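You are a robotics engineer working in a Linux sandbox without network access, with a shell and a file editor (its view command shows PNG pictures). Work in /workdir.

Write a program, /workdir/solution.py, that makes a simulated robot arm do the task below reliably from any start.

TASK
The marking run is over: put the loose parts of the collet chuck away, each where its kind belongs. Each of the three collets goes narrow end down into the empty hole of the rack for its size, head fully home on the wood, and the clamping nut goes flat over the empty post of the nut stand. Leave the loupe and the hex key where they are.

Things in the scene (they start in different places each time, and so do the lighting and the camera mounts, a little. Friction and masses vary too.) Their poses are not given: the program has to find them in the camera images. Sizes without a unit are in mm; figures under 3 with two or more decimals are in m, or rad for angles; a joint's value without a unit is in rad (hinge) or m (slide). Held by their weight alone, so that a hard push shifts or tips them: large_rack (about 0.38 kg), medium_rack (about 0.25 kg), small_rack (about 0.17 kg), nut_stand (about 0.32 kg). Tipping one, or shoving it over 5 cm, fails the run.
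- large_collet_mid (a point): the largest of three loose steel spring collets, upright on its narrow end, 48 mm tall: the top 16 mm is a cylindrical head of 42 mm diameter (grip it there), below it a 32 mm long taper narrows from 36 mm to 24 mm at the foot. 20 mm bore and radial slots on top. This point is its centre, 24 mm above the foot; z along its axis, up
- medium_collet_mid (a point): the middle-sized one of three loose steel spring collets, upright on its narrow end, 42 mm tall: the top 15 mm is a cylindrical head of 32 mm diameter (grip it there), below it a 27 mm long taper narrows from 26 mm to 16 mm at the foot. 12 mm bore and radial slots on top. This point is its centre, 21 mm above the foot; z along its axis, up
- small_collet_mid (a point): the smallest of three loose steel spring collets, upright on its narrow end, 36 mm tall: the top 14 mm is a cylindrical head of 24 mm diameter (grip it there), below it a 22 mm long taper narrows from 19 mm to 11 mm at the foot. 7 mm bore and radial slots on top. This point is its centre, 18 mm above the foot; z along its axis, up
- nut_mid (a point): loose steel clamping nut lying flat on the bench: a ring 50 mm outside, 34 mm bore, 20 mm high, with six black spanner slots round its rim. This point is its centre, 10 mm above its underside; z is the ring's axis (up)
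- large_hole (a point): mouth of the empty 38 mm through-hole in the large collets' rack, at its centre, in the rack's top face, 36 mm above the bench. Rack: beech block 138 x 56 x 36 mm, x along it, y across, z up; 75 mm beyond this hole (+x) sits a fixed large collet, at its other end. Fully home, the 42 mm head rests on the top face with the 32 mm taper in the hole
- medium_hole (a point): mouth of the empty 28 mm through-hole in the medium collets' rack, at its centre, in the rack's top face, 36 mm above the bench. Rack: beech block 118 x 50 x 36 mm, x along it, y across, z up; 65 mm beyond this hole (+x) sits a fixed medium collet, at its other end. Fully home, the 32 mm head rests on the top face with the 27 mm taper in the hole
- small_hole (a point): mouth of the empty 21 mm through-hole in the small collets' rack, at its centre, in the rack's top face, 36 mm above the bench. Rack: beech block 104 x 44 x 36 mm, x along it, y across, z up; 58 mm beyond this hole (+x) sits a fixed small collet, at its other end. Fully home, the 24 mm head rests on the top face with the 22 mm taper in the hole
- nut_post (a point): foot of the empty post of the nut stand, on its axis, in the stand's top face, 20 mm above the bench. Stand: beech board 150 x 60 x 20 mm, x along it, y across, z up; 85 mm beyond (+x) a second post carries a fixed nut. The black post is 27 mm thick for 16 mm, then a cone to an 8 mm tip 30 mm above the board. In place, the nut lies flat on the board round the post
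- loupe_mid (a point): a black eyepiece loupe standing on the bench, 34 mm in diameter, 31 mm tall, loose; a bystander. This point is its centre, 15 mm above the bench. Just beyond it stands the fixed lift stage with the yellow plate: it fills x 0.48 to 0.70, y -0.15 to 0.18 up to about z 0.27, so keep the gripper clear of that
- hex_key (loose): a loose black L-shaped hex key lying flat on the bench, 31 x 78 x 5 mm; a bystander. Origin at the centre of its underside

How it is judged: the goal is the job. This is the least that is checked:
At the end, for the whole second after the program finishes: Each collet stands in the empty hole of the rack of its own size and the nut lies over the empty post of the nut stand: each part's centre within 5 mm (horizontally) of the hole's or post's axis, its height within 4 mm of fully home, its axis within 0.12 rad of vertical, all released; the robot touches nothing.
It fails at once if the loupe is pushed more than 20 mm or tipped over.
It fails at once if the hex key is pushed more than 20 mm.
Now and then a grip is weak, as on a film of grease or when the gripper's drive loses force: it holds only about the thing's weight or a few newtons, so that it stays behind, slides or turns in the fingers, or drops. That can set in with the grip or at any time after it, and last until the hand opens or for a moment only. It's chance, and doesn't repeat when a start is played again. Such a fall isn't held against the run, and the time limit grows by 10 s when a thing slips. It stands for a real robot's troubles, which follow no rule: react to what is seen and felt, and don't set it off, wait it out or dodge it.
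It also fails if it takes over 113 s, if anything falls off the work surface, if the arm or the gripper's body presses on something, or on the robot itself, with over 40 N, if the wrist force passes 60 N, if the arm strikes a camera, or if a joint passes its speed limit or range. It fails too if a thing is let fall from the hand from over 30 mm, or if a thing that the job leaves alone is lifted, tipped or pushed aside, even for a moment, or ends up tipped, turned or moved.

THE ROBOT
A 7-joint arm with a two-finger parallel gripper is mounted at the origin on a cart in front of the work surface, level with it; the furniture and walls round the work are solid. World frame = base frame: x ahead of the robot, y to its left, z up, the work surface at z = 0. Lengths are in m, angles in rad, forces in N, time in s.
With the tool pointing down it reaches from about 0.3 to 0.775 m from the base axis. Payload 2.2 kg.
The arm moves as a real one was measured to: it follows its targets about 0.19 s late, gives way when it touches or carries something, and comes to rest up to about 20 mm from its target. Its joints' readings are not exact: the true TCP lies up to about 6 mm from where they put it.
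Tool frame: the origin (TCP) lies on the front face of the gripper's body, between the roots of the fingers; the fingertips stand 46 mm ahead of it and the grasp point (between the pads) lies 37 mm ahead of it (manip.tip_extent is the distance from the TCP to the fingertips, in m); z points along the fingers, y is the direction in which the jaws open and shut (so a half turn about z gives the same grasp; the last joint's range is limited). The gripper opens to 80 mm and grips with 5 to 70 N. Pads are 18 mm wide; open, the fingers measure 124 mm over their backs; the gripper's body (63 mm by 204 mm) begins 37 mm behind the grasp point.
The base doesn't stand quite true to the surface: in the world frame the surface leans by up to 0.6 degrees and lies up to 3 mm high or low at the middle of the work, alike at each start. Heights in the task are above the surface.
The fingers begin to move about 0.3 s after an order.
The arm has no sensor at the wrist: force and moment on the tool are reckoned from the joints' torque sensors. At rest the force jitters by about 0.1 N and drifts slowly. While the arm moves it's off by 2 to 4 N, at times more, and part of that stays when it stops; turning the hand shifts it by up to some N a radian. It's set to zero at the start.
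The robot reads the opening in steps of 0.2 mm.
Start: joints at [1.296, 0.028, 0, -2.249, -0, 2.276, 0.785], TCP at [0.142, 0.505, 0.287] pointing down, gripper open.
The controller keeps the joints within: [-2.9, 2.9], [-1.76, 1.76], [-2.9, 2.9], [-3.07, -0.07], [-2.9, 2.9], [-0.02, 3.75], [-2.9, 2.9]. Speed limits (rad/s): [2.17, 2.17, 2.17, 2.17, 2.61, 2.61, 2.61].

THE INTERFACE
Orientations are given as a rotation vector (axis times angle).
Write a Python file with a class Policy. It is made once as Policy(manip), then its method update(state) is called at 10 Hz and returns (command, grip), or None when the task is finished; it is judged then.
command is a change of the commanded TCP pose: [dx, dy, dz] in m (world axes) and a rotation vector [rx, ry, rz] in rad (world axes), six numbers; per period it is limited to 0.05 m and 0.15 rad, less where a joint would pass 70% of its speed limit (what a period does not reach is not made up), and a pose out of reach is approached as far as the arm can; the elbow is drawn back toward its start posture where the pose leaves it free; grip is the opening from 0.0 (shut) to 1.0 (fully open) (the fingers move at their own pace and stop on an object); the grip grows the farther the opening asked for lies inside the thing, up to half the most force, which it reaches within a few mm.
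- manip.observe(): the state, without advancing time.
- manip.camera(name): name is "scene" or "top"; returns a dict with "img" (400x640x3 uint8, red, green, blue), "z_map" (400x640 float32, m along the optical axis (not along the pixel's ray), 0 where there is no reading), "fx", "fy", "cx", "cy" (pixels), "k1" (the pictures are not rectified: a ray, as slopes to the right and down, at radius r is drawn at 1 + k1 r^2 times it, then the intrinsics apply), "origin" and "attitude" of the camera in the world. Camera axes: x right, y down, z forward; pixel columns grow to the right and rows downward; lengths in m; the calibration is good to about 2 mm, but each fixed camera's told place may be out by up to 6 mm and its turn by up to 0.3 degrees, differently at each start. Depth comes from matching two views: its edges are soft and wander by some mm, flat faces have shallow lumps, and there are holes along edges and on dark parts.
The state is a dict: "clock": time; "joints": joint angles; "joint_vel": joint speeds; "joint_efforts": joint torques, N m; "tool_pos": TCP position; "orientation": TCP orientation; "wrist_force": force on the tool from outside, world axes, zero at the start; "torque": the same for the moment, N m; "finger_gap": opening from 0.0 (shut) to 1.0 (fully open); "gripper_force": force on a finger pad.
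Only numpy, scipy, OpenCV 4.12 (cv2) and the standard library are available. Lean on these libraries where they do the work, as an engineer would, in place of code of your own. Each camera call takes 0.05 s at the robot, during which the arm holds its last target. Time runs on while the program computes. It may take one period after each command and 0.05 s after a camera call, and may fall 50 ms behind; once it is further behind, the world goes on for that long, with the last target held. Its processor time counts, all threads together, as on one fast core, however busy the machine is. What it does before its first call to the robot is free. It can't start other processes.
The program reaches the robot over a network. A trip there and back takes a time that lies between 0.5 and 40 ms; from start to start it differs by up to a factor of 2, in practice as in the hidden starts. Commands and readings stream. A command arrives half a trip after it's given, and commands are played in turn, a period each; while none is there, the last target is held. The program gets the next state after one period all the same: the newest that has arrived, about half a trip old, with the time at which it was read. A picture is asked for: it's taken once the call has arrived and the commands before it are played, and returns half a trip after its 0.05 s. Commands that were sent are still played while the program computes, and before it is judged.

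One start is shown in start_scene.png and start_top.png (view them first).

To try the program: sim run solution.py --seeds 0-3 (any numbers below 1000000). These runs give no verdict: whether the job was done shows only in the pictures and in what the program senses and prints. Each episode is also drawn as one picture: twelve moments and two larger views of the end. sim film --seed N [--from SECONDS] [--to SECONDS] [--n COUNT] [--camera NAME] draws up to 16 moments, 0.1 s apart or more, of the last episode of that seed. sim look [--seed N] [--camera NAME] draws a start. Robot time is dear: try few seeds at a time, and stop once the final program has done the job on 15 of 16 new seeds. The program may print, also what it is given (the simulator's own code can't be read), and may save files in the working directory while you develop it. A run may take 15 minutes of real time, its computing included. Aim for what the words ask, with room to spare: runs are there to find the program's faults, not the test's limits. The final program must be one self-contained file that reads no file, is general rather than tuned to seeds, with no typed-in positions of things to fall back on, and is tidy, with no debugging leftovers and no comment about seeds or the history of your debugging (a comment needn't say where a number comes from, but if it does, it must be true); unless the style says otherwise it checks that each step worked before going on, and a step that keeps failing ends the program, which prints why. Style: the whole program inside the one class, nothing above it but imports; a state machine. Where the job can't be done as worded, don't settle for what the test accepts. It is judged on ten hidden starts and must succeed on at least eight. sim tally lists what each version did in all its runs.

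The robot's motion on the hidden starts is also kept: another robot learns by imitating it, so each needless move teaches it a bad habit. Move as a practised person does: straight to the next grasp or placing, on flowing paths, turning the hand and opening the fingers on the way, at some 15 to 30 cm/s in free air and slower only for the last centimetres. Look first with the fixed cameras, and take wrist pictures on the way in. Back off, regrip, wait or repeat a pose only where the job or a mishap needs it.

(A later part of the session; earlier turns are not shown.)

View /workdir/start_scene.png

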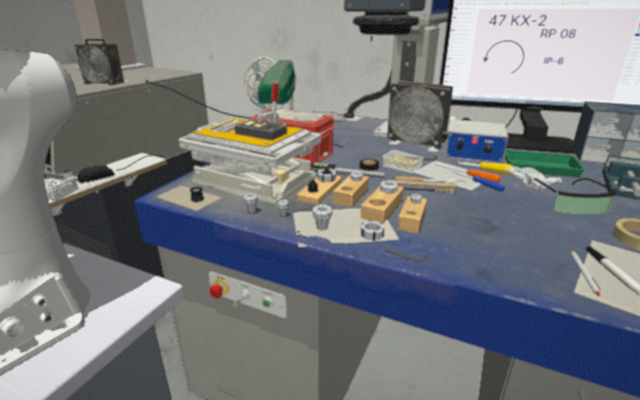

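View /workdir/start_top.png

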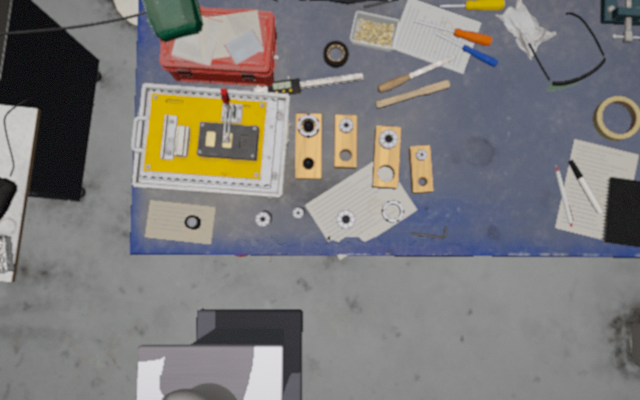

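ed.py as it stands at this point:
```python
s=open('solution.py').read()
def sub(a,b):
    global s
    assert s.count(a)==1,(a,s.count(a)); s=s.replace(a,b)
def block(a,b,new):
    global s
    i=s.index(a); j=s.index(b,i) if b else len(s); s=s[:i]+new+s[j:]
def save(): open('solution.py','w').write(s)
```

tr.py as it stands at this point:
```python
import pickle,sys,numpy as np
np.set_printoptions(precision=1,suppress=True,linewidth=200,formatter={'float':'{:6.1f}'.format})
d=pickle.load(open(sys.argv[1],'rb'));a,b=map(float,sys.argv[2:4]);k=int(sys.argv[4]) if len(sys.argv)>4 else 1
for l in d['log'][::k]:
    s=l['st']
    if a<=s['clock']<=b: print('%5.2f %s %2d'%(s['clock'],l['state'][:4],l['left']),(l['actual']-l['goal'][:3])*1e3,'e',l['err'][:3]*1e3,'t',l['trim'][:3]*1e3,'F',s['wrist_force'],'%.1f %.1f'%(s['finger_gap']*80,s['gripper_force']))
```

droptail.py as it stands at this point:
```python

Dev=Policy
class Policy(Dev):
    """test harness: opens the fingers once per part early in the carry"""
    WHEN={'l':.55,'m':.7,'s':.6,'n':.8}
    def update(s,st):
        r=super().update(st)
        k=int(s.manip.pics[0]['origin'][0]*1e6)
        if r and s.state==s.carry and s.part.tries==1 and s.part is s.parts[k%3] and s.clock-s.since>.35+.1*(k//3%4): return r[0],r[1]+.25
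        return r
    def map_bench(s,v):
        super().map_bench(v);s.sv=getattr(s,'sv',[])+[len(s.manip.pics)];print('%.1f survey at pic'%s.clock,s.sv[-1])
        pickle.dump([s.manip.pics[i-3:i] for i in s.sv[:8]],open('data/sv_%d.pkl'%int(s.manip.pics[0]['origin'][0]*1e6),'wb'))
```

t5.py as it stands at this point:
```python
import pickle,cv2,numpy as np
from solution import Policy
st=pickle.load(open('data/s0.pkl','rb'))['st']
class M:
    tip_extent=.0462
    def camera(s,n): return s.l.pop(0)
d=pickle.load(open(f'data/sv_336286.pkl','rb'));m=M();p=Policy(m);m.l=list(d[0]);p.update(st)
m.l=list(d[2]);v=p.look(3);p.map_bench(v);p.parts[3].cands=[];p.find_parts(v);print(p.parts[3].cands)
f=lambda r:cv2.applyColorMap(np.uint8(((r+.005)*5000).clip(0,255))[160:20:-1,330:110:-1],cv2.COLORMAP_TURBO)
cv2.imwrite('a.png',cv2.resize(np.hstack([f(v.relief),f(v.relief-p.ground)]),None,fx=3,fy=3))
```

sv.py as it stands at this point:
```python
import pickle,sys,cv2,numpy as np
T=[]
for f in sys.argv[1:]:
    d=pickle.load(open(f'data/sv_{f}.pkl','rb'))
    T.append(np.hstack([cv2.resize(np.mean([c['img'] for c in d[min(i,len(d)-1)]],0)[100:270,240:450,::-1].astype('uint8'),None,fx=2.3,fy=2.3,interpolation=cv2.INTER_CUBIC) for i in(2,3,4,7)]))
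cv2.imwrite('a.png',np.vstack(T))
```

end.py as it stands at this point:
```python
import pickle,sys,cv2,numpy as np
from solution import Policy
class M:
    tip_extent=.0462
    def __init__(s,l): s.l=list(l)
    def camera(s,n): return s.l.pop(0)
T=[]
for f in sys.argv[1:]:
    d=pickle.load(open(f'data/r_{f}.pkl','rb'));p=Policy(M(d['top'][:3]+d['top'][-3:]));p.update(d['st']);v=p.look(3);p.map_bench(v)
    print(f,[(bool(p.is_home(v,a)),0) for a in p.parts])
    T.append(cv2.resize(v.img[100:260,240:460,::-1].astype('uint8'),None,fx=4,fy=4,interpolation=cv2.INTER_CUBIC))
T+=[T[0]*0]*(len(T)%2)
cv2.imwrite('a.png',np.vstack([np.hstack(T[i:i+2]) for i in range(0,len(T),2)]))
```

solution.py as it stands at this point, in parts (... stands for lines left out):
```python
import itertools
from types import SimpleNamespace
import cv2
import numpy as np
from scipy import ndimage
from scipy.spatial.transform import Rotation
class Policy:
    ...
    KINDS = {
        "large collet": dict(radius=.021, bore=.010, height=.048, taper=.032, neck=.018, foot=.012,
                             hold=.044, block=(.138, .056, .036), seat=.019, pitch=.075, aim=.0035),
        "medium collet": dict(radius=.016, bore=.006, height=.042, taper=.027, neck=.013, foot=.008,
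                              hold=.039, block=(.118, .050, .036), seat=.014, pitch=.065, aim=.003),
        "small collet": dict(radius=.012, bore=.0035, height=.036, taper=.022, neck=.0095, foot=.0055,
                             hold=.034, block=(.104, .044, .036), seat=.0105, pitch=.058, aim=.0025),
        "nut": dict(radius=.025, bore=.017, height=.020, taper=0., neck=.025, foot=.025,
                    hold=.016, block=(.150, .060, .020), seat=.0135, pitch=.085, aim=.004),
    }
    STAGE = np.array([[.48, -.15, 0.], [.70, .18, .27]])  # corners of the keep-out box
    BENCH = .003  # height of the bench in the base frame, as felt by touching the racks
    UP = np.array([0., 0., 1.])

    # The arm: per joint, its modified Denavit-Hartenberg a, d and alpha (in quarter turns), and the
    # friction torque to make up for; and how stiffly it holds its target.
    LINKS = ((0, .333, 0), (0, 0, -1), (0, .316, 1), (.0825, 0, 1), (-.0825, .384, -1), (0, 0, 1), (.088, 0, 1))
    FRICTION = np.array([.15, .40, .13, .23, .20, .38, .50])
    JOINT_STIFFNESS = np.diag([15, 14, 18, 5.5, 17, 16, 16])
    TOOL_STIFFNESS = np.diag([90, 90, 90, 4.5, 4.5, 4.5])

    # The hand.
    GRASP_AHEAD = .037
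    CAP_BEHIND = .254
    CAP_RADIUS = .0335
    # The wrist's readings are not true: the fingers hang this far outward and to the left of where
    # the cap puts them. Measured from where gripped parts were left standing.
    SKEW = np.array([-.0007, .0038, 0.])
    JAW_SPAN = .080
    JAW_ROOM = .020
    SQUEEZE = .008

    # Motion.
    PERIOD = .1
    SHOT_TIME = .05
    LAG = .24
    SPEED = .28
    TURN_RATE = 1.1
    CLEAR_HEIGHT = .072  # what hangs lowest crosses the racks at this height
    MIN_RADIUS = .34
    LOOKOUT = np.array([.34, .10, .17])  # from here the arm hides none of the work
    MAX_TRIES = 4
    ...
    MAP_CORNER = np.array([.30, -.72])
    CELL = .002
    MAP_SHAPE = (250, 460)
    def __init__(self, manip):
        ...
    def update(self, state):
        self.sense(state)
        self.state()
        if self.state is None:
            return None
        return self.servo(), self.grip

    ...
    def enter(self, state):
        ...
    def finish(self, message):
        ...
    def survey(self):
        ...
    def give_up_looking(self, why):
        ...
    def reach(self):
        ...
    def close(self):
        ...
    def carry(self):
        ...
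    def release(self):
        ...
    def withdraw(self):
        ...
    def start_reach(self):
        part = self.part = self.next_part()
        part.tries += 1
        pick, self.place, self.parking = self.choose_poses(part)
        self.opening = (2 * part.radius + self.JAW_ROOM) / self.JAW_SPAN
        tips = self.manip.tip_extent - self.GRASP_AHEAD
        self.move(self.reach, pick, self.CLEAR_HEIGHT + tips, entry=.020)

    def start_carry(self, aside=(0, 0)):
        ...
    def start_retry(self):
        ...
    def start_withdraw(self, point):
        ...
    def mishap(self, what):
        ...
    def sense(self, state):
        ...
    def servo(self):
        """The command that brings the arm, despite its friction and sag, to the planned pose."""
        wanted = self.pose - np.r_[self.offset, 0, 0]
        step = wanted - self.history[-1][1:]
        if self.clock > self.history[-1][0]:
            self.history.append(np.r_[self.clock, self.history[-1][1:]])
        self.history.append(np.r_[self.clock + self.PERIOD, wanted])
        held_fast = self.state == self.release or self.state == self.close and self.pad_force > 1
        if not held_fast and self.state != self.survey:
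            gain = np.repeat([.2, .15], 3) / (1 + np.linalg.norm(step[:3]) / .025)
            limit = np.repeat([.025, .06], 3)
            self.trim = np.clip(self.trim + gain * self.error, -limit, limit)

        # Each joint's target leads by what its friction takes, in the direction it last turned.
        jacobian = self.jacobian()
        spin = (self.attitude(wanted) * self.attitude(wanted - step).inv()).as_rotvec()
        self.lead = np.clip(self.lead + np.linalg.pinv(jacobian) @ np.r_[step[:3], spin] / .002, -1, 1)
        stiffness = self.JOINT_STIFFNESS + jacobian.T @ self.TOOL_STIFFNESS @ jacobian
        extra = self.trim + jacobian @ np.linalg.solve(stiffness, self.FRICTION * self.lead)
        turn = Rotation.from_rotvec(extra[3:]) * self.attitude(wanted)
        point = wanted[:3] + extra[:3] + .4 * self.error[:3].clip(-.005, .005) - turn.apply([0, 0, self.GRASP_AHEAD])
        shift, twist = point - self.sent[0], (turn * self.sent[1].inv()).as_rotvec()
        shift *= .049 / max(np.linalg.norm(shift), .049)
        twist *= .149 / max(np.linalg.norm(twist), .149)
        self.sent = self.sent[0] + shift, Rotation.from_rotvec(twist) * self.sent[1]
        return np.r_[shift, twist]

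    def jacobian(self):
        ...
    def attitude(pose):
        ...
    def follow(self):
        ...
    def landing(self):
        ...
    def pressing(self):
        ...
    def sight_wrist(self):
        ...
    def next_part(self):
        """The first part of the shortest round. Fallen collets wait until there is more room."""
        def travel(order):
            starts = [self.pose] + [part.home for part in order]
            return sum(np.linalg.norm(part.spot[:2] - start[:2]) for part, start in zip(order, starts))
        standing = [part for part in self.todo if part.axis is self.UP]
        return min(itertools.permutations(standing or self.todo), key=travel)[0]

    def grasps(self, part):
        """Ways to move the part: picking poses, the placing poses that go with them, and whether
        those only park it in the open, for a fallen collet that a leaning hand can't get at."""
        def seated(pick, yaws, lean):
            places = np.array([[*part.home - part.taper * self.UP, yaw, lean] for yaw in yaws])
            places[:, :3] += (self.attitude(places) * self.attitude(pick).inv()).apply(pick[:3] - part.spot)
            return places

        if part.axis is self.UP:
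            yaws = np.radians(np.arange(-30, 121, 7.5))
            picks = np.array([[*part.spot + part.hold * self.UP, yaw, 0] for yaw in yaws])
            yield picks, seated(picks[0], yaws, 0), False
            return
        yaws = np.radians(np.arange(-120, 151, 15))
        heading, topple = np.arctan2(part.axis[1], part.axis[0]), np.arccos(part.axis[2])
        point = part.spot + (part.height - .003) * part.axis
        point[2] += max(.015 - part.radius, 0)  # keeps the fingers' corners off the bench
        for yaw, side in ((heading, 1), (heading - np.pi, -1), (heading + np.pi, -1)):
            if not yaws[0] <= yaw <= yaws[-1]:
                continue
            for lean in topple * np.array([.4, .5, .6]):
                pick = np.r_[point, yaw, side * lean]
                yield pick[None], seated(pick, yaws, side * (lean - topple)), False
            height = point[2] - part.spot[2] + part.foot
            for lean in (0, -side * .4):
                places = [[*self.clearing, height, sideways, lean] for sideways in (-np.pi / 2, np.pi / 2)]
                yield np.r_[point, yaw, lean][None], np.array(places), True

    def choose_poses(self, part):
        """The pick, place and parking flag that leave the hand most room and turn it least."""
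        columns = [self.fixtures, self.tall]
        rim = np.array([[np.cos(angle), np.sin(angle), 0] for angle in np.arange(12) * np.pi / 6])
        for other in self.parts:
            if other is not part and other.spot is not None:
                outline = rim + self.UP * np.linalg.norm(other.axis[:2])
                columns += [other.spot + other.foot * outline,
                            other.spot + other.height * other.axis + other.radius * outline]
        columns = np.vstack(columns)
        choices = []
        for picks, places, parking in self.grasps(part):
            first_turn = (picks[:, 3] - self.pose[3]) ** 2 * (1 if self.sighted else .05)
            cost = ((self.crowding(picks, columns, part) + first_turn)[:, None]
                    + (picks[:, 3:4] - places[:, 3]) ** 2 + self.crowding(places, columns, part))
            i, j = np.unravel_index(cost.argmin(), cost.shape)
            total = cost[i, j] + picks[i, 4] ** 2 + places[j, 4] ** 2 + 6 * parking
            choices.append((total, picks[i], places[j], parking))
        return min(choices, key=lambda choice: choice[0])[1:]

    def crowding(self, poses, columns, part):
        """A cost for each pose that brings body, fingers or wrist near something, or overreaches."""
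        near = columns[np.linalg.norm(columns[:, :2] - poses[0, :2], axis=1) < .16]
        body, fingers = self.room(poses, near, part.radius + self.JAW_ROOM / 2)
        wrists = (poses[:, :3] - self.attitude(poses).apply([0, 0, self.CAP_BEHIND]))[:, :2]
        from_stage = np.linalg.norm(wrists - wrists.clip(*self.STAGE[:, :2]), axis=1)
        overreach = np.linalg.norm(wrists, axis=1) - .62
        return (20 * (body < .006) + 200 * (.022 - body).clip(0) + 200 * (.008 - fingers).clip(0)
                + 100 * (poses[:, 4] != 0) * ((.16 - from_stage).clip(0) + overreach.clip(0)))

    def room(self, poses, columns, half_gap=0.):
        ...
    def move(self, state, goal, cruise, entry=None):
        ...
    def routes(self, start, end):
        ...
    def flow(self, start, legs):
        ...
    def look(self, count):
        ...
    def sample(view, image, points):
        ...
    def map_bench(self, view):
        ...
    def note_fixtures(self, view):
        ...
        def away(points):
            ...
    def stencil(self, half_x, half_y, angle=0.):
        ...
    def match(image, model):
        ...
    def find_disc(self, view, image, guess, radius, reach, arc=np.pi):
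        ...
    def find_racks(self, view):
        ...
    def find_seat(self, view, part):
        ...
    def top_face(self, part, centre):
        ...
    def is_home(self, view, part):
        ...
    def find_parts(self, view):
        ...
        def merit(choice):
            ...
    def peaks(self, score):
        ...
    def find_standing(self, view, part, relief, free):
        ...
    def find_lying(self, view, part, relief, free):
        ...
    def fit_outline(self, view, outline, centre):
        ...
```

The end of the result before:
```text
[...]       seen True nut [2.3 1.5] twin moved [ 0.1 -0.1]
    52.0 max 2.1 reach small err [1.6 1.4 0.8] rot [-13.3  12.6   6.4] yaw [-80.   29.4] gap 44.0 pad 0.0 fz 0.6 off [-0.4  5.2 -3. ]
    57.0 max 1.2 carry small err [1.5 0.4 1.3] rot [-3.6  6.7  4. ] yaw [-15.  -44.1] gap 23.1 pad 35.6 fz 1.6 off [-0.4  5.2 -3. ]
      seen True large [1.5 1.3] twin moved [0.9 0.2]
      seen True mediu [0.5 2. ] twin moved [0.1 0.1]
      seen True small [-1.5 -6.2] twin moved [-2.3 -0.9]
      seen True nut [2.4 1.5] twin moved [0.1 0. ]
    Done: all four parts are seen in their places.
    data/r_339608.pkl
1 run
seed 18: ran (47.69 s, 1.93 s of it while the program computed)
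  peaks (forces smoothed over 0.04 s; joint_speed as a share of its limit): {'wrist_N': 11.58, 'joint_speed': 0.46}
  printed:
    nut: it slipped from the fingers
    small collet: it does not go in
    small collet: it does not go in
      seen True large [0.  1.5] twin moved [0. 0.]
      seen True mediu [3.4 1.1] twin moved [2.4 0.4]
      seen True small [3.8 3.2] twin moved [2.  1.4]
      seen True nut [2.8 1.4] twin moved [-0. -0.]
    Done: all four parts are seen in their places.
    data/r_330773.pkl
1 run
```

```bash
cd /workdir; python3 - <<'E'
from ed import *
sub("return (20 * (body < .006) + 200 * (.022 - body).clip(0) + 200","return (2000 * (.008 - body).clip(0) + 200 * (.022 - body).clip(0) + 200")
sub("[-.0007, .0038, 0.]","[0., .0046, 0.]");sub("hang this far outward and to the left of where\n    # the cap puts them.","hang this far to the arm's left of where the\n    # cap puts them.")
sub("        self.opening = (2 * part.radius",'''        if self.room(pick[None], self.tall)[0][0] < -.008:  # more than the hand's rounded edges allow
            return self.finish(f"Stopped: the {part.name} lies too near the lift stage to be picked.")
        self.opening = (2 * part.radius''')
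save()
E
cat solution.py devtail.py droptail.py > drop.py; sim run drop.py --seeds 12 | grep -v 'seen\|drawn\|survey at' | cut -c1-150
```

```text
seed 12: ran (76.88 s, 3.34 s of it while the program computed)
  peaks (forces smoothed over 0.04 s; joint_speed as a share of its limit): {'wrist_N': 6.65, 'joint_speed': 0.56}
  printed:
    5.3 max 1.3 reach nut err [ 0.7  0.3 -1.1] rot [-0.5 -1.6  2.3] yaw [0. 0.] gap 70.1 pad 0.0 fz 0.9 off [-1.2  5.2 -3. ]
    9.9 max 1.7 carry nut err [ 1.5 -1.   4.5] rot [ -5.2   8.  -12. ] yaw [-22.5   0. ] gap 48.4 pad 35.0 fz 5.0 off [-1.9  6.3 -3. ]
    13.8 max 4.7 reach mediu err [-0.1  1.3 -0.5] rot [-0.2 -1.3  5.6] yaw [30.  0.] gap 51.9 pad 0.0 fz 0.9 off [-0.6  6.3 -3. ]
    17.9 max 1.0 carry mediu err [ 0.  -0.6  0.6] rot [ 8.7 -3.4  0.4] yaw [82.5  0. ] gap 44.0 pad 0.0 fz 0.2 off [-1.1  5.9 -3. ]
    20.8 max 0.9 reach small err [-0.6 -0.1  0.6] rot [ 1.2 -1.  -5. ] yaw [52.5  0. ] gap 44.0 pad 0.0 fz -0.1 off [-1.5  6.4 -3. ]
    25.0 max 0.8 carry small err [ 0.7 -0.1  1.1] rot [-3.2  2.4 -0.4] yaw [52.5  0. ] gap 22.9 pad 35.0 fz 0.8 off [-1.1  6.5 -3. ]
    28.4 max 7.1 reach large err [-0.7 -0.1 -0.5] rot [ 0.7 -2.1 -5.1] yaw [37.5  0. ] gap 61.9 pad 0.0 fz 0.7 off [-0.4  6.5 -3. ]
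    32.2 max 1.4 carry large err [ 0.3 -1.4  1. ] rot [2.6 0.9 0. ] yaw [22.5  0. ] gap 41.0 pad 35.0 fz 3.7 off [-1.9  6.1 -3. ]
    41.4 max 1.8 reach mediu err [ 0.8  0.7 -0.3] rot [-3.5  3.2  3.3] yaw [ 37.7 -22.9] gap 51.9 pad 0.9 fz 3.1 off [-1.9  6.1 -3. ]
    45.8 max 1.0 carry mediu err [ 0.5 -0.2  1.1] rot [-2.2  0.6 -1.1] yaw [ 90.  -22.9] gap 31.1 pad 34.8 fz -0.1 off [-1.9  6.1 -3. ]
    53.7 max 1.0 reach mediu err [ 0.8  0.2 -0.4] rot [ 2.8 -5.3 -2.4] yaw [92.3  0. ] gap 51.9 pad 0.0 fz 0.6 off [-0.9  7.  -3. ]
    57.6 max 1.4 carry mediu err [ 0.8 -0.4  1.1] rot [ 1.3 -0.3 -3.7] yaw [90.  0.] gap 31.1 pad 30.9 fz 1.0 off [-0.7  6.9 -3. ]
    65.7 max 1.7 reach mediu err [ 0.2 -0.5 -0.4] rot [-0.8 -3.  -1.7] yaw [87.7  0. ] gap 51.9 pad 0.0 fz 0.2 off [-1.   6.9 -3. ]
    69.6 max 1.5 carry mediu err [ 0.5 -0.5  0.8] rot [-0.6  0.9  3.4] yaw [90.  0.] gap 31.1 pad 34.9 fz 1.0 off [-1.   7.2 -3. ]
    Stopped: the medium collet failed 4 times.
    data/r_340894.pkl
1 run
```

```bash
cd /workdir; python3 tr.py data/r_340894.pkl 9 10.4; python3 - <<'E'
from ed import *
block("            height = point[2] - part.spot[2]","                yield np.r_[point, yaw, lean]",'''            if np.linalg.norm(point[:2] - self.clearing) < .01:
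                continue
            height = point[2] - part.spot[2] + part.foot
            head_off_racks = np.radians([150] if side > 0 else [-30, 0, 30])
            for lean in (0, -side * .4):
                places = [[*self.clearing, height, turned, lean] for turned in head_off_racks]
''')
save()
E
sed -i 's/and s.clock-s.since>.35+.1\*(k\/\/3%4)/and 0<s.clock-s.since-.35-.1*(k\/\/3%4)<.35/' droptail.py
cat solution.py devtail.py droptail.py > drop.py; for s in 12 16; do sim run drop.py --seeds $s | grep -v 'seen False\|drawn\|survey at' | cut -c1-150; done
```

```text
 9.00 carr  6 [  -1.3   -1.8   25.2] e [   1.3    1.8    1.3] t [   1.8   -0.9    5.8] F [  -0.3    1.9    0.3] 48.4 35.0
 9.10 carr  5 [  -0.8   -0.7   19.6] e [   0.8    0.7    1.0] t [   1.9   -0.8    6.0] F [  -0.1    1.5    1.2] 48.4 35.0
 9.20 carr  4 [  -0.3    0.6   13.9] e [   0.3   -0.6    1.2] t [   2.0   -0.9    6.2] F [   0.0    1.0    0.6] 48.4 35.0
 9.30 carr  3 [   0.0    1.4    8.7] e [  -0.0   -1.4    1.7] t [   2.0   -1.2    6.5] F [   0.1    1.4   -0.0] 48.4 35.0
 9.40 carr  2 [   0.2    1.5    4.6] e [  -0.2   -1.5    2.1] t [   1.9   -1.5    6.9] F [  -3.9    5.8   15.8] 48.4 35.0
 9.50 carr  1 [   1.1    0.6    4.7] e [  -1.1   -0.6   -0.9] t [   1.7   -1.6    6.7] F [  -0.5    0.7    0.6] 48.4 35.0
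 9.60 carr  0 [   1.3   -0.2    4.7] e [  -1.3    0.2   -2.7] t [   1.5   -1.6    6.2] F [  -0.8    1.5    1.8] 48.4 35.0
 9.70 carr  0 [   1.4   -0.7    4.6] e [  -1.4    0.7   -3.8] t [   1.2   -1.4    5.4] F [  -0.8    1.9    2.1] 48.4 35.0
 9.80 carr  0 [   1.4   -0.9    4.6] e [  -1.4    0.9   -4.3] t [   0.9   -1.2    4.6] F [  -1.6    1.7    3.3] 48.4 35.0
 9.90 carr  0 [   1.5   -1.0    4.5] e [  -1.5    1.0   -4.4] t [   0.9   -1.2    4.6] F [  -1.6    1.8    3.8] 48.4 35.0
10.00 rele  0 [   1.5   -1.1    4.5] e [  -1.5    1.1   -4.5] t [   0.9   -1.2    4.6] F [  -1.7    2.5    4.3] 48.4 35.0
10.10 rele  0 [   1.5   -1.1    4.5] e [  -1.5    1.1   -4.5] t [   0.9   -1.2    4.6] F [  -1.5    2.4    3.3] 48.4 35.0
10.20 rele  0 [   1.5   -1.1    4.5] e [  -1.5    1.1   -3.0] t [   0.9   -1.2    4.6] F [  -0.9    2.1    1.9] 48.4 35.0
10.30 rele  0 [   1.5   -1.1    4.4] e [  -1.5    1.1   -1.9] t [   0.9   -1.2    4.6] F [  -0.3    1.7   -0.2] 51.2 0.0
10.40 rele 27 [ 104.4  -17.1   -1.8] e [  -1.2    1.3   -1.8] t [   0.7   -1.0    4.2] F [  -0.3    1.4    0.2] 59.3 0.0
seed 12: ran (44.85 s, 2.17 s of it while the program computed)
  peaks (forces smoothed over 0.04 s; joint_speed as a share of its limit): {'wrist_N': 4.21, 'joint_speed': 0.41}
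  printed:
    5.4 max 1.3 reach nut err [ 0.7  0.2 -1.1] rot [-0.5 -1.6  2.4] yaw [0. 0.] gap 70.1 pad 0.0 fz 0.6 off [-1.2  5.1 -3. ]
    9.9 max 1.5 carry nut err [ 0.2 -1.3  1. ] rot [-6.7  4.7 -7.9] yaw [-22.5   0. ] gap 49.5 pad 35.0 fz 1.1 off [-1.9  6.4 -3. ]
    13.8 max 4.6 reach mediu err [ 0.5  0.8 -0.9] rot [-0.4 -0.9  7. ] yaw [30.  0.] gap 51.9 pad 0.0 fz 0.5 off [-0.9  6.5 -3. ]
    medium collet: it slipped from the fingers
    15.2 max 139.8 carry mediu err [-112.2  -83.6   17.7] rot [  4.5  -1.9 -22. ] yaw [31.9  0. ] gap 24.4 pad 0.0 fz -1.5 off [-0.9  6.5 -3. ]
      seen True nut [ 1.9 -1.4] twin moved [0. 0.]
    22.3 max 0.6 reach small err [ 0.7 -0.3 -0.4] rot [ 2.6 -3.3  0.5] yaw [45.  0.] gap 44.0 pad 0.0 fz 0.8 off [-1.6  6.3 -3. ]
    26.5 max 0.7 carry small err [ 0.5 -0.5  1.1] rot [-2.1  1.1 -1.5] yaw [45.  0.] gap 22.9 pad 35.0 fz 0.6 off [-1.4  7.  -3. ]
    29.9 max 7.4 reach large err [-0.6 -0.1 -0.6] rot [ 0.7 -2.2 -5.3] yaw [30.  0.] gap 61.9 pad 0.0 fz -0.0 off [-1.3  7.4 -3. ]
    33.7 max 1.3 carry large err [ 0.8 -0.7  1. ] rot [2.2 2.  1.2] yaw [22.5  0. ] gap 41.0 pad 35.0 fz 0.1 off [-1.   6.3 -3. ]
    37.1 max 5.3 reach mediu err [-0.2  1.   0.2] rot [ 1.  -1.3  3.1] yaw [52.5  0. ] gap 51.9 pad 0.0 fz 1.4 off [-1.4  6.7 -3. ]
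    41.0 max 1.4 carry mediu err [ 0.6 -0.7  1.2] rot [ 7.4 -2.1 -3. ] yaw [82.5  0. ] gap 30.9 pad 35.0 fz -0.1 off [-1.5  5.9 -3. ]
      seen True large [0.1 0.9] twin moved [-0.8  0.1]
      seen True mediu [0.3 0.1] twin moved [-0.  0.]
      seen True small [1.2 2.3] twin moved [0.2 0.4]
      seen True nut [ 2.  -1.4] twin moved [0.  0.1]
    Done: all four parts are seen in their places.
    data/r_340894.pkl
1 run
seed 16: ran (77.57 s, 3.44 s of it while the program computed)
  peaks (forces smoothed over 0.04 s; joint_speed as a share of its limit): {'wrist_N': 5.67, 'joint_speed': 0.64}
  printed:
    5.3 max 1.2 reach nut err [ 0.7  0.6 -0.6] rot [-0.2 -1.7  0.8] yaw [0. 0.] gap 70.1 pad 0.0 fz 0.5 off [-4.2 -1.4 -3. ]
    9.8 max 1.5 carry nut err [ 0.1 -1.3  1.1] rot [ -4.5   2.7 -13.8] yaw [0. 0.] gap 49.5 pad 35.0 fz 0.5 off [-2.8 -0.5 -3. ]
    13.0 max 5.5 reach large err [ 0.   0.7 -0.1] rot [-0.9 -0.2  2.2] yaw [0. 0.] gap 61.9 pad 0.0 fz 0.6 off [-3.7 -0.2 -3. ]
    16.8 max 1.1 carry large err [ 0.6 -0.8  1.2] rot [ 2.1  0.2 -0.8] yaw [0. 0.] gap 41.0 pad 35.0 fz 1.2 off [-2.8 -0.6 -3. ]
    20.3 max 2.6 reach small err [ 0.2  1.2 -0.2] rot [ 1.  -1.9  1.6] yaw [37.5  0. ] gap 44.0 pad 0.0 fz 1.1 off [-2.9 -0.3 -3. ]
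    small collet: it slipped from the fingers
    22.6 max 222.0 carry small err [-46.1 -48.   72.8] rot [ -9.5   6.7 -12.4] yaw [78.1  0. ] gap 17.0 pad 0.0 fz 0.4 off [-2.9 -0.3 -3. ]
      seen True large [ 0.4 -1. ] twin moved [ 0. -2.]
      seen True nut [ 1.  -1.8] twin moved [0. 0.]
    29.7 max 1.6 reach mediu err [ 0.5 -0.7 -0.8] rot [ 1.2 -2.2  2. ] yaw [45.  0.] gap 51.9 pad 0.0 fz 0.7 off [-2.7 -0.3 -3. ]
    33.8 max 0.9 carry mediu err [0.  0.1 1. ] rot [-7.5  5.1  1.5] yaw [15.  0.] gap 31.1 pad 35.0 fz 2.8 off [-2.8 -0.8 -3. ]
    37.2 max 1.1 reach small err [-0.4 -0.1  0.2] rot [ 6.  -4.   3.1] yaw [52.3  0. ] gap 44.0 pad 0.4 fz 1.4 off [-3.1  0.4 -3. ]
    42.5 max 1.0 carry small err [ 0.1 -0.8  0.8] rot [ 8.6 -5.6  0.9] yaw [150.   0.] gap 23.1 pad 35.0 fz 0.2 off [-2.5 -0.5 -3. ]
      seen True large [ 0.5 -1. ] twin moved [ 0. -2.]
      seen True mediu [4.5 1.7] twin moved [3.3 0.4]
      seen True nut [ 1.  -1.9] twin moved [0. 0.]
    50.8 max 4.6 reach small err [ 0.6  0.7 -0.3] rot [-4.4  2.8  7.2] yaw [144.6  22.9] gap 44.0 pad 0.1 fz -0.4 off [-2.5 -0.5 -3. ]
    56.6 max 1.8 carry small err [ 0.7 -1.7  1.6] rot [-5.5  1.1 -8.1] yaw [ 0.  22.9] gap 23.3 pad 34.3 fz 1.6 off [-2.5 -0.5 -3. ]
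      seen True large [ 0.4 -0.9] twin moved [ 0. -2.]
      seen True mediu [4.4 1.7] twin moved [3.3 0.4]
      seen True nut [ 1.  -1.8] twin moved [ 0.  -0.1]
    64.6 max 1.6 reach small err [ 0.8  0.5 -0.4] rot [-7.4  5.7  4. ] yaw [2.3 0. ] gap 44.0 pad 0.0 fz 1.0 off [-3.  -0.7 -3. ]
    70.6 max 0.7 carry small err [ 0.3 -0.3  0.7] rot [ 7.5 -5.7  6.8] yaw [150.   0.] gap 23.1 pad 34.9 fz 0.2 off [-2.2 -0.4 -3. ]
      seen True large [ 0.4 -1. ] twin moved [ 0. -2.]
      seen True mediu [4.4 1.7] twin moved [3.3 0.4]
      seen True nut [ 1.  -1.8] twin moved [ 0.  -0.1]
      seen True large [ 0.4 -1. ] twin moved [ 0. -2.]
      seen True mediu [4.4 1.7] twin moved [3.3 0.4]
      seen True nut [ 1.  -1.8] twin moved [ 0.  -0.1]
      seen True large [ 0.4 -0.9] twin moved [ 0. -2.]
      seen True mediu [4.4 1.8] twin moved [3.3 0.4]
      seen True nut [ 1.  -1.9] twin moved [ 0.  -0.1]
    Stopped: the small collet failed 4 times.
    data/r_333755.pkl
1 run
```

```bash
cd /workdir; python3 - <<'E'
from ed import *
block("    def grasps","    def choose_poses",'''    def seated(self, part, pick, yaws, lean):
        """For each yaw, the pose that has the part home when it was gripped at `pick`."""
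        places = np.array([[*part.home - part.taper * self.UP, yaw, lean] for yaw in yaws])
        places[:, :3] += (self.attitude(places) * self.attitude(pick).inv()).apply(pick[:3] - part.spot)
        return places

    def lying_ways(self, part, columns):
        """Picking poses with their placing poses for a fallen collet. If a leaning hand has no room
        where it lies, they only park it in the clearing, turned so that there will be room."""
        yaws = np.radians(np.arange(-120, 151, 15))
        heading, topple = np.arctan2(part.axis[1], part.axis[0]), np.arccos(part.axis[2])
        point = part.spot + (part.height - .003) * part.axis
        point[2] += max(.015 - part.radius, 0)  # keeps the fingers' corners off the bench
        parked = np.r_[self.clearing, point[2] - part.spot[2] + part.foot]
        direct, parking = [], []
        for yaw, side in ((heading, 1), (heading - np.pi, -1), (heading + np.pi, -1)):
            if not yaws[0] <= yaw <= yaws[-1]:
                continue
            for lean in topple * np.array([.4, .5, .6]):
                pick = np.r_[point, yaw, side * lean]
                direct.append((pick[None], self.seated(part, pick, yaws, side * (lean - topple))))
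            later = np.array([[*parked, turned, side * topple / 2] for turned in yaws])
            cost = self.crowding(later, columns, part)
            for lean in (0, -side * .4):
                places = np.array([[*parked, turned, lean] for turned in yaws[cost < cost.min() + 1]])
                parking.append((np.r_[point, yaw, lean][None], places))
        blocked = self.room(np.vstack([picks for picks, _ in direct]), columns)[0].max() < .006
        return (parking, True) if blocked and not self.parking else (direct, False)

''')
sub('''        choices = []
        for picks, places, parking in self.grasps(part):
''','''        if part.axis is self.UP:
            yaws = np.radians(np.arange(-30, 121, 7.5))
            picks = np.array([[*part.spot + part.hold * self.UP, yaw, 0] for yaw in yaws])
            ways, parking = [(picks, self.seated(part, picks[0], yaws, 0))], False
        else:
            ways, parking = self.lying_ways(part, columns)
        choices = []
        for picks, places in ways:
''')
sub(" + 6 * parking","")
save()
E
python3 - <<'E'
import pickle,numpy as np,cv2
from solution import Policy
np.set_printoptions(precision=3,suppress=True)
st=pickle.load(open('data/s0.pkl','rb'))['st']
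class M:
    tip_extent=.0462
    def camera(s,n): return s.l.pop(0)
for f,i in(('339608',1),('339608',2),('333755',1),('333755',2),('335851',1)):
    d=pickle.load(open(f'data/sv_{f}.pkl','rb'));m=M();p=Policy(m);m.l=list(d[0]);p.update(st)
    m.l=list(d[i]);v=p.look(3);p.map_bench(v);p.todo=[a for a in p.parts if not p.is_home(v,a)];p.find_parts(v)
    for a in [a for a in p.todo if a.axis[2]<1]:
        for b in p.parts:
            if b is not a: b.spot=b.home-b.taper*p.UP
        k,l,q=p.choose_poses(a);print(f,k,l,q,np.ravel(p.room(np.array([k,l]),np.r_[p.fixtures,p.tall],a.radius+.01)))
    if f=='333755' and i==1:
        m.l=list(d[0]);v0=p.look(3);a=p.parts[0];x,y=p.stencil(.034,.034);P=np.dstack([x,y,0*x])+a.home+a.to_twin
        print('twin shift mm',2*np.array(cv2.phaseCorrelate(*[p.sample(w,w.img[...,2],P) for w in(v0,v)])[0]))
E
cat solution.py devtail.py droptail.py > drop.py; sim run drop.py --seeds 15-16 | grep -v 'seen\|drawn\|survey at' | cut -c1-150
```

```text
339608 [ 0.48  -0.316  0.018 -0.444  0.   ] [ 0.433 -0.295  0.018 -2.094  0.   ] True [0.025 0.021 0.021 0.054]
339608 [ 0.479 -0.316  0.018 -0.484  0.   ] [ 0.433 -0.295  0.018 -2.094  0.   ] True [0.025 0.021 0.021 0.054]
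333755 [ 0.481 -0.326  0.018  0.913  0.   ] [ 0.427 -0.395  0.018  2.618  0.   ] True [0.01  0.026 0.    0.027]
twin shift mm [-2.429  0.294]
333755 [ 0.427 -0.405  0.018  2.523  0.4  ] [ 0.427 -0.395  0.018  0.     0.4  ] True [0.037 0.021 0.023 0.04 ]
335851 [ 0.41  -0.18   0.019 -1.84   0.77 ] [ 0.536 -0.381  0.048 -0.262 -0.513] False [0.042 0.037 0.038 0.003]
seed 15: ran (58.63 s, 1.74 s of it while the program computed)
  peaks (forces smoothed over 0.04 s; joint_speed as a share of its limit): {'wrist_N': 3.46, 'joint_speed': 0.5}
  printed:
    5.2 max 2.2 reach mediu err [0.4 0.  0.1] rot [ 4.5 -4.2 -2.8] yaw [0. 0.] gap 51.9 pad 0.0 fz 0.7 off [-1.6  5.  -3. ]
    10.0 max 1.4 carry mediu err [ 0.3 -0.6  0.7] rot [ 1.  -1.3 -1. ] yaw [82.5  0. ] gap 31.1 pad 35.0 fz 1.4 off [-2.3  5.8 -3. ]
    13.1 max 2.8 reach large err [ 0.1 -0.4  0.5] rot [ 1.9 -1.4 -6. ] yaw [45.  0.] gap 61.9 pad 0.0 fz 1.5 off [ 0.5  4.5 -3. ]
    17.1 max 1.3 carry large err [-0.2 -1.2  1.1] rot [-4.3  1.2  1.1] yaw [22.5  0. ] gap 41.0 pad 35.0 fz 0.2 off [-1.  6. -3.]
    20.5 max 1.4 reach small err [ 0.3 -0.1 -0.4] rot [ 0.7 -1.7 -1.9] yaw [15.  0.] gap 44.0 pad 0.0 fz 0.4 off [ 1.9  5.3 -3. ]
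    small collet: it slipped from the fingers
    22.7 max 135.1 carry small err [-28.1  18.6  70.8] rot [4.7 3.9 5.4] yaw [15.  0.] gap 17.0 pad 0.0 fz 0.4 off [ 1.9  5.3 -3. ]
    29.7 max 1.3 reach nut err [ 1.2  0.5 -0.2] rot [-7.2 -4.4 -1.8] yaw [15.  0.] gap 70.1 pad 0.0 fz 1.2 off [ 0.   6.6 -3. ]
    33.4 max 1.3 carry nut err [ 0.4 -0.6  1.4] rot [-1.8  1.2 -4.5] yaw [15.  0.] gap 48.4 pad 20.1 fz 1.7 off [ 0.   6.4 -3. ]
    37.1 max 2.0 reach small err [-0.6  0.2 -0.1] rot [-1.6  0.7 -9.9] yaw [-25.4   0. ] gap 44.0 pad 0.0 fz 0.7 off [ 0.8  4.8 -3. ]
    42.3 max 1.3 carry small err [ 0.8 -0.7  0.8] rot [-2.9  3.2 -7.2] yaw [-120.    0.] gap 23.1 pad 35.0 fz 0.5 off [ 0.4  5.5 -3. ]
    49.6 max 2.0 reach small err [1.7 0.8 0.8] rot [-5.2 18.4  6.5] yaw [-112.3   44.1] gap 44.0 pad 0.0 fz 0.5 off [ 0.4  5.5 -3. ]
    55.0 max 1.8 carry small err [1.7 0.1 1.8] rot [-3.4  7.1 -3.1] yaw [-15.  -29.4] gap 22.9 pad 35.0 fz 0.8 off [ 0.4  5.5 -3. ]
    data/r_339608.pkl
seed 16: ran (72.23 s, 3.56 s of it while the program computed)
  peaks (forces smoothed over 0.04 s; joint_speed as a share of its limit): {'wrist_N': 3.84, 'joint_speed': 0.71}
  printed:
    5.4 max 1.2 reach nut err [ 0.6  0.6 -0.6] rot [-0.2 -1.7  0.8] yaw [0. 0.] gap 70.1 pad 0.0 fz 1.2 off [-4.2 -1.4 -3. ]
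    9.8 max 1.5 carry nut err [ 0.1 -1.3  1.1] rot [ -4.5   2.7 -13.8] yaw [0. 0.] gap 49.5 pad 35.0 fz 0.9 off [-2.8 -0.5 -3. ]
    13.1 max 5.5 reach large err [ 0.   0.7 -0.1] rot [-0.9 -0.2  2.2] yaw [0. 0.] gap 61.9 pad 0.0 fz 0.5 off [-3.7 -0.2 -3. ]
    16.9 max 1.1 carry large err [ 0.6 -0.8  1.2] rot [ 2.1  0.3 -0.7] yaw [0. 0.] gap 41.0 pad 35.0 fz 1.6 off [-2.8 -0.6 -3. ]
    20.4 max 2.6 reach small err [ 0.2  1.2 -0.2] rot [ 1.  -1.9  1.6] yaw [37.5  0. ] gap 44.0 pad 0.0 fz 0.7 off [-2.9 -0.3 -3. ]
    small collet: it slipped from the fingers
    22.7 max 222.0 carry small err [-46.1 -48.   72.8] rot [ -9.5   6.7 -12.4] yaw [78.1  0. ] gap 17.0 pad 0.0 fz 0.8 off [-2.9 -0.3 -3. ]
    29.8 max 1.6 reach mediu err [ 0.5 -0.7 -0.8] rot [ 1.2 -2.2  2. ] yaw [45.  0.] gap 51.9 pad 0.0 fz 0.7 off [-2.7 -0.3 -3. ]
    34.0 max 0.9 carry mediu err [0.  0.1 1. ] rot [-7.4  5.2  1.4] yaw [15.  0.] gap 31.1 pad 35.0 fz 2.9 off [-2.8 -0.9 -3. ]
    37.4 max 1.1 reach small err [-0.4 -0.1  0.1] rot [ 6.  -4.   3.1] yaw [52.3  0. ] gap 44.0 pad 0.4 fz 1.3 off [-3.2  0.4 -3. ]
    42.6 max 1.0 carry small err [ 0.1 -0.8  0.8] rot [ 8.6 -5.6  0.9] yaw [150.   0.] gap 23.1 pad 35.0 fz 0.5 off [-2.6 -0.5 -3. ]
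    52.8 max 92.1 reach small err [-0.6 92.   0.4] rot [-66.6 -66.8  93.4] yaw [150.   44.1] gap 44.0 pad 0.0 fz -0.1 off [-2.6 -0.5 -3. ]
    small collet: the fingers did not get hold of it
    64.0 max 87.8 reach small err [-0.7 86.9  0.4] rot [ -4.6 -82.6  87.9] yaw [150.   44.1] gap 44.0 pad 0.0 fz 0.2 off [-2.6 -0.5 -3. ]
    small collet: the fingers did not get hold of it
    Stopped: the small collet failed 4 times.
    data/r_333755.pkl
2 run
```

```bash
cd /workdir; python3 - <<'E'
import pickle,numpy as np
np.set_printoptions(precision=2,suppress=True,linewidth=200)
for l in pickle.load(open('data/r_333755.pkl','rb'))['log'][::2]:
    s=l['st']
    if 46.5<s['clock']<53: print('%.1f'%s['clock'],l['pose'],s['joints'],s['joint_vel'],l['err'][:3])
E
```

```text
46.9 [0.34 0.09 0.17 2.01 0.01] [-0.19 -0.35  0.53 -2.86  0.29  2.54 -1.14] [ 0.  0. -0.  0.  0. -0.  0.] [ 0.  0. -0.]
47.1 [0.35 0.06 0.16 2.05 0.06] [-0.19 -0.35  0.53 -2.86  0.28  2.55 -1.14] [ 0.    0.03 -0.12 -0.03 -0.17  0.05 -0.02] [ 0.  0. -0.]
47.3 [0.35 0.02 0.16 2.11 0.13] [-0.2  -0.33  0.5  -2.87  0.22  2.58 -1.16] [-0.17  0.16 -0.13 -0.05 -0.42  0.24 -0.12] [ 0.    0.01 -0.  ]
47.5 [ 0.36 -0.04  0.15  2.19  0.21] [-0.26 -0.3   0.47 -2.89  0.1   2.64 -1.19] [-0.48  0.18 -0.14 -0.09 -0.76  0.43 -0.23] [-0.    0.01  0.  ]
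47.7 [ 0.37 -0.09  0.14  2.27  0.3 ] [-0.39 -0.26  0.44 -2.9  -0.08  2.75 -1.24] [-0.76  0.21 -0.11 -0.09 -1.15  0.62 -0.13] [-0.    0.01  0.  ]
47.9 [ 0.38 -0.15  0.13  2.34  0.38] [-0.58 -0.21  0.44 -2.91 -0.37  2.88 -1.24] [-1.15  0.3   0.07  0.   -1.65  0.68  0.08] [-0.    0.01 -0.  ]
48.1 [ 0.39 -0.2   0.12  2.42  0.46] [-0.82 -0.15  0.49 -2.9  -0.73  2.98 -1.13] [-1.09  0.33  0.39  0.23 -1.83  0.29  0.98] [ 0.01 -0.   -0.  ]
48.3 [ 0.39 -0.25  0.11  2.49  0.55] [-0.98 -0.08  0.55 -2.83 -1.09  3.01 -0.91] [-0.56  0.37  0.06  0.42 -1.81  0.07  1.09] [ 0.01 -0.04 -0.01]
48.5 [ 0.4  -0.31  0.1   2.55  0.63] [-1.07  0.01  0.54 -2.73 -1.45  3.02 -0.69] [-0.27  0.44 -0.16  0.52 -1.81  0.04  1.13] [ 0.01 -0.07 -0.01]
48.7 [ 0.41 -0.36  0.09  2.59  0.71] [-1.11  0.1   0.5  -2.62 -1.81  3.03 -0.46] [-0.24  0.52 -0.14  0.63 -1.83  0.02  1.15] [ 0.01 -0.08 -0.02]
48.9 [ 0.42 -0.38  0.07  2.61  0.75] [-1.18  0.22  0.5  -2.48 -2.17  3.03 -0.25] [-0.46  0.64  0.11  0.67 -1.61 -0.08  0.84] [ 0.01 -0.09 -0.02]
49.1 [ 0.42 -0.39  0.06  2.62  0.77] [-1.3   0.36  0.57 -2.37 -2.44  2.98 -0.13] [-0.67  0.75  0.5   0.45 -1.04 -0.35  0.33] [ 0.01 -0.09 -0.01]
49.3 [ 0.42 -0.4   0.05  2.62  0.77] [-1.42  0.5   0.66 -2.3  -2.58  2.91 -0.11] [-0.42  0.64  0.34  0.24 -0.4  -0.31  0.  ] [ 0.01 -0.09 -0.  ]
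49.5 [ 0.42 -0.4   0.04  2.62  0.77] [-1.47  0.61  0.71 -2.27 -2.61  2.85 -0.13] [-0.18  0.4   0.18  0.08 -0.02 -0.29 -0.21] [ 0.   -0.09  0.  ]
49.7 [ 0.42 -0.4   0.04  2.62  0.77] [-1.5   0.66  0.74 -2.26 -2.61  2.8  -0.17] [-0.12  0.18  0.12  0.01 -0.   -0.15 -0.15] [-0.   -0.09  0.  ]
49.9 [ 0.42 -0.4   0.04  2.62  0.77] [-1.53  0.69  0.76 -2.26 -2.61  2.79 -0.2 ] [-0.14  0.08  0.1  -0.    0.   -0.04 -0.12] [-0.   -0.09 -0.  ]
50.1 [ 0.42 -0.4   0.04  2.62  0.77] [-1.55  0.7   0.78 -2.26 -2.61  2.78 -0.22] [-0.12  0.09  0.08 -0.    0.   -0.04 -0.11] [-0.   -0.09 -0.  ]
50.3 [ 0.42 -0.4   0.04  2.62  0.77] [-1.57  0.72  0.79 -2.26 -2.61  2.77 -0.24] [-0.09  0.09  0.06 -0.01  0.   -0.05 -0.1 ] [-0.   -0.09 -0.  ]
50.5 [ 0.42 -0.4   0.04  2.62  0.77] [-1.59  0.74  0.8  -2.27 -2.61  2.76 -0.26] [-0.08  0.06  0.06 -0.01  0.   -0.04 -0.08] [-0.   -0.09  0.  ]
50.7 [ 0.42 -0.4   0.04  2.62  0.77] [-1.61  0.75  0.81 -2.27 -2.61  2.76 -0.27] [-0.08  0.03  0.06 -0.02 -0.   -0.02 -0.06] [-0.   -0.09  0.  ]
50.9 [ 0.42 -0.4   0.04  2.62  0.77] [-1.62  0.75  0.82 -2.27 -2.61  2.75 -0.28] [-0.06  0.03  0.05 -0.02  0.   -0.02 -0.05] [-0.   -0.09 -0.  ]
51.1 [ 0.42 -0.4   0.03  2.62  0.77] [-1.63  0.76  0.83 -2.28 -2.61  2.75 -0.29] [-0.05  0.03  0.04 -0.01  0.   -0.02 -0.05] [-0.   -0.09 -0.  ]
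51.3 [ 0.42 -0.4   0.02  2.62  0.77] [-1.64  0.76  0.84 -2.28 -2.61  2.74 -0.3 ] [-0.01  0.06 -0.   -0.   -0.   -0.07 -0.05] [-0.   -0.09  0.  ]
51.5 [ 0.42 -0.4   0.02  2.62  0.77] [-1.64  0.79  0.84 -2.28 -2.61  2.72 -0.31] [-0.01  0.14 -0.   -0.    0.   -0.11 -0.06] [-0.   -0.09 -0.  ]
51.7 [ 0.42 -0.4   0.02  2.62  0.77] [-1.64  0.81  0.84 -2.28 -2.62  2.7  -0.32] [-0.01  0.11 -0.    0.   -0.03 -0.08 -0.03] [ 0.   -0.09 -0.  ]
51.9 [ 0.42 -0.4   0.02  2.62  0.77] [-1.65  0.83  0.84 -2.28 -2.62  2.69 -0.33] [-0.01  0.05  0.    0.   -0.02 -0.03 -0.01] [ 0.   -0.09 -0.  ]
52.1 [ 0.42 -0.4   0.02  2.62  0.77] [-1.65  0.84  0.84 -2.28 -2.62  2.69 -0.33] [ 0.    0.01 -0.    0.   -0.   -0.   -0.  ] [ 0.   -0.09 -0.  ]
52.3 [ 0.42 -0.4   0.02  2.62  0.77] [-1.65  0.84  0.84 -2.28 -2.62  2.69 -0.33] [ 0.  0.  0.  0.  0. -0. -0.] [ 0.   -0.09 -0.  ]
52.5 [ 0.42 -0.4   0.02  2.62  0.77] [-1.65  0.84  0.84 -2.28 -2.62  2.69 -0.33] [ 0.  0. -0.  0. -0. -0.  0.] [ 0.   -0.09 -0.  ]
52.7 [ 0.42 -0.4   0.02  2.62  0.77] [-1.65  0.84  0.84 -2.28 -2.62  2.69 -0.33] [-0.  0.  0.  0. -0. -0. -0.] [ 0.   -0.09 -0.  ]
52.9 [ 0.42 -0.4   0.02  2.62  0.77] [-1.65  0.84  0.84 -2.28 -2.62  2.69 -0.33] [ 0.  0.  0.  0.  0. -0.  0.] [ 0.   -0.09 -0.  ]
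```

```bash
cd /workdir; python3 - <<'E'
from ed import *
block("        overreach = np","    def room",'''        radius = np.linalg.norm(wrists, axis=1)
        inward = np.linalg.norm(poses[:, :2], axis=1) - radius  # too much straightens the wrist out
        leaning = (.16 - from_stage).clip(0) + (radius - .62).clip(0) + 3 * (inward - .06).clip(0)
        return (2000 * (.008 - body).clip(0) + 200 * (.022 - body).clip(0) + 200 * (.008 - fingers).clip(0)
                + 100 * leaning * (poses[:, 4] != 0))

''')
sub("near something, or overreaches.","near something, or strains the arm.")
sub("self.room(np.vstack([picks for picks, _ in direct]), columns)[0].max() < .006","self.crowding(np.vstack([picks for picks, _ in direct]), columns, part).min() > 7")
sub('''        shift *= .049 / max(np.linalg.norm(shift), .049)
        twist *= .149 / max(np.linalg.norm(twist), .149)
''','''        # The controller drops whatever passes its limits, so the command is kept inside them.
        rates = abs(np.linalg.pinv(jacobian) @ np.r_[shift, twist]) / self.PERIOD / self.JOINT_SPEEDS
        excess = max(1, np.linalg.norm(shift) / .049, np.linalg.norm(twist) / .149, rates.max() / .62)
        shift, twist = shift / excess, twist / excess
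''')
sub("    TOOL_STIFFNESS = np.diag([90, 90, 90, 4.5, 4.5, 4.5])\n","    TOOL_STIFFNESS = np.diag([90, 90, 90, 4.5, 4.5, 4.5])\n    JOINT_SPEEDS = np.array([2.17] * 4 + [2.61] * 3)\n")
sub("turns), and the\n    # friction torque to make up for; and how stiffly it holds its target.","turns) and the\n    # friction torque to make up for; how stiffly it holds its target; its speed limits.")
sub("        self.state()\n",'''        if np.linalg.norm(self.error[:3]) > .05:
            self.finish("Stopped: the arm does not follow its path.")
        else:
            self.state()
''')
save()
E
OMP_NUM_THREADS=1 python3 loop.py | cut -c1-90;  python3 - <<'E'
import pickle,numpy as np,glob
print([round(max(np.linalg.norm(l['err'][:3]) for l in pickle.load(open(f'data/r_{f}.pkl','rb'))['log'])*1e3) for f in(339608,340894,330773,335106,333870,360808)])
E
cat solution.py devtail.py droptail.py > drop.py; for s in 14 16; do sim run drop.py --seeds $s | grep -v 'seen\|drawn\|survey at' | cut -c1-150; done
```

```text
31.2 2.1 [0.9 1.  0.6 1.2 2.  1.1 1.2 1.2] [0.4 0.6 0.6 0.3 1.  0.7 0.9 0.5] [ 0.5  0.6  0
31.7 2.2 [0.9 1.7 0.9 1.  1.5 1.7 0.7 3.1] [0.5 0.7 0.7 0.3 0.5 0.7 0.5 0.7] [ 0.3  0.3  0
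31.7 2.1 [1.1 1.1 1.2 2.1 1.2 1.  0.9 1.2] [0.7 0.2 0.5 1.  0.5 0.5 0.9 0.4] [ 0.3  0.3  0
31.3 2.1 [1.1 2.4 2.1 1.3 0.8 1.3 1.1 1. ] [0.4 1.  1.  0.2 0.7 0.3 0.8 0.3] [ 0.8  0.7  1
31.2 2.2 [0.7 1.4 0.6 1.8 1.  1.4 0.9 1.1] [0.4 0.8 0.3 0.8 1.  0.4 0.8 0.4] [ 0.8 -0.1 -0
30.9 2.0 [0.6 1.1 0.9 1.  2.8 1.4 0.6 1.5] [0.3 0.5 0.3 0.5 0.3 0.6 0.5 0.3] [0.6 0.7 0.7 
[19, 20, 19, 16, 16, 18]
seed 14: ran (52.73 s, 3.09 s of it while the program computed)
  peaks (forces smoothed over 0.04 s; joint_speed as a share of its limit): {'wrist_N': 5.33, 'joint_speed': 0.53}
  printed:
    5.2 max 2.1 reach mediu err [ 0.7  0.4 -0.9] rot [ 2.4 -3.2 -1.1] yaw [0. 0.] gap 51.9 pad 0.0 fz 0.6 off [-3.   7.7 -3. ]
    medium collet: it slipped from the fingers
    7.5 max 294.9 carry mediu err [-114.   131.5   76.5] rot [ 5.9  4.  10. ] yaw [5. 0.] gap 25.3 pad 0.0 fz 0.0 off [-3.   7.7 -3. ]
    small collet: the hand met something on the way down
    14.5 max 4.4 reach small err [ 4.1 -2.   3.5] rot [ 2.7 10.   0.2] yaw [15.  0.] gap 44.0 pad 2.3 fz 4.1 off [-2.1  8.8 -3. ]
    21.4 max 1.3 reach small err [ 1.6 -1.2  0.6] rot [ 2.7 -0.1 -1.4] yaw [15.  0.] gap 44.0 pad 0.2 fz 0.7 off [-2.1  8.9 -3. ]
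    25.7 max 0.7 carry small err [ 0.3 -0.8  0.9] rot [ 7.3 -2.5  2.7] yaw [82.5  0. ] gap 22.9 pad 35.0 fz 2.3 off [-1.7  9.9 -3. ]
    29.1 max 1.6 reach nut err [0.2 0.5 0.4] rot [-0.9 -0.   5.2] yaw [97.5  0. ] gap 70.1 pad 0.0 fz 0.4 off [-2.1  9.2 -3. ]
    33.0 max 1.3 carry nut err [-0.1 -1.1  1. ] rot [-0.7 -0.8 -2.5] yaw [97.5  0. ] gap 49.5 pad 35.0 fz -0.5 off [-0.3 10.2 -3. ]
    36.5 max 6.1 reach large err [ 0.6  0.2 -0.6] rot [-1.3  0.5 -4.1] yaw [105.   0.] gap 61.9 pad 0.0 fz 0.2 off [-0.   9.4 -3. ]
    40.5 max 1.3 carry large err [ 0.3 -0.5  1.1] rot [ 4.3 -1.9  9.2] yaw [120.   0.] gap 41.0 pad 35.0 fz 1.0 off [-1.2 10.6 -3. ]
    44.3 max 2.2 reach mediu err [0.4 0.6 0.1] rot [ 0.2 -2.6 -2.5] yaw [ 67.7 -44.1] gap 51.9 pad 0.0 fz 0.5 off [-1.2 10.6 -3. ]
    49.0 max 2.0 carry mediu err [ 1.8 -0.8  4.9] rot [ 6.9  1.4 -4.5] yaw [75.  29.4] gap 31.1 pad 34.7 fz 4.9 off [-1.2 10.6 -3. ]
    data/r_335851.pkl
1 run
seed 16: ran (51.28 s, 2.67 s of it while the program computed)
  peaks (forces smoothed over 0.04 s; joint_speed as a share of its limit): {'wrist_N': 3.07, 'joint_speed': 0.42}
  printed:
    5.3 max 1.2 reach nut err [ 0.7  0.6 -0.6] rot [-0.2 -1.7  0.8] yaw [0. 0.] gap 70.1 pad 0.0 fz 0.5 off [-4.2 -1.4 -3. ]
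    nut: it slipped from the fingers
    6.7 max 236.5 carry nut err [-127.   197.3    8.1] rot [-2.1  1.6  8.5] yaw [0. 0.] gap 42.3 pad 0.0 fz -0.1 off [-4.2 -1.4 -3. ]
    12.7 max 0.8 reach nut err [ 0.7  0.2 -0.4] rot [ 0.9 -2.1 -1.8] yaw [0. 0.] gap 70.1 pad 0.0 fz 0.2 off [-3.9 -1.3 -3. ]
    17.1 max 1.2 carry nut err [0.8 0.1 1.1] rot [-4.8  2.9  1.2] yaw [0. 0.] gap 48.2 pad 30.3 fz 0.4 off [-3.3 -0.4 -3. ]
    20.5 max 4.9 reach large err [-0.2  0.4 -0.1] rot [ 1.  -1.6  0.3] yaw [0. 0.] gap 61.9 pad 0.0 fz 0.9 off [-3.5 -0.3 -3. ]
    24.3 max 0.9 carry large err [ 0.6 -0.7  1.2] rot [ 2.7 -0.7 -1.2] yaw [0. 0.] gap 41.0 pad 35.0 fz 2.1 off [-2.8 -0.8 -3. ]
    27.7 max 2.4 reach small err [ 0.4  1.3 -0.1] rot [ 0.4 -1.3  2.6] yaw [37.5  0. ] gap 44.0 pad 0.0 fz -0.4 off [-2.8 -0.5 -3. ]
    small collet: it slipped from the fingers
    29.1 max 221.9 carry small err [-139.  -173.3   13.1] rot [  5.8  -2.7 -14.3] yaw [39.2  0. ] gap 16.3 pad 0.0 fz -0.1 off [-2.8 -0.5 -3. ]
    35.8 max 1.1 reach mediu err [ 0.5 -0.1  0.3] rot [ 1.3 -2.7 -1.7] yaw [30.  0.] gap 51.9 pad 0.0 fz 0.0 off [-3.  -0.5 -3. ]
    40.0 max 1.0 carry mediu err [-0.2 -0.1  0.9] rot [-4.2  2.1 -1.7] yaw [15.  0.] gap 31.1 pad 35.0 fz 2.7 off [-2.8 -0.7 -3. ]
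    43.3 max 2.4 reach small err [-0.6  0.2  0.4] rot [-1.8  0.9  8. ] yaw [45.  0.] gap 44.0 pad 0.0 fz 0.6 off [-3.   0.1 -3. ]
    47.5 max 1.8 carry small err [ 0.5 -0.7  1.3] rot [ 8.8 -2.1  5. ] yaw [82.5  0. ] gap 22.9 pad 35.0 fz 0.9 off [-3.4  0.1 -3. ]
    data/r_333755.pkl
1 run
```

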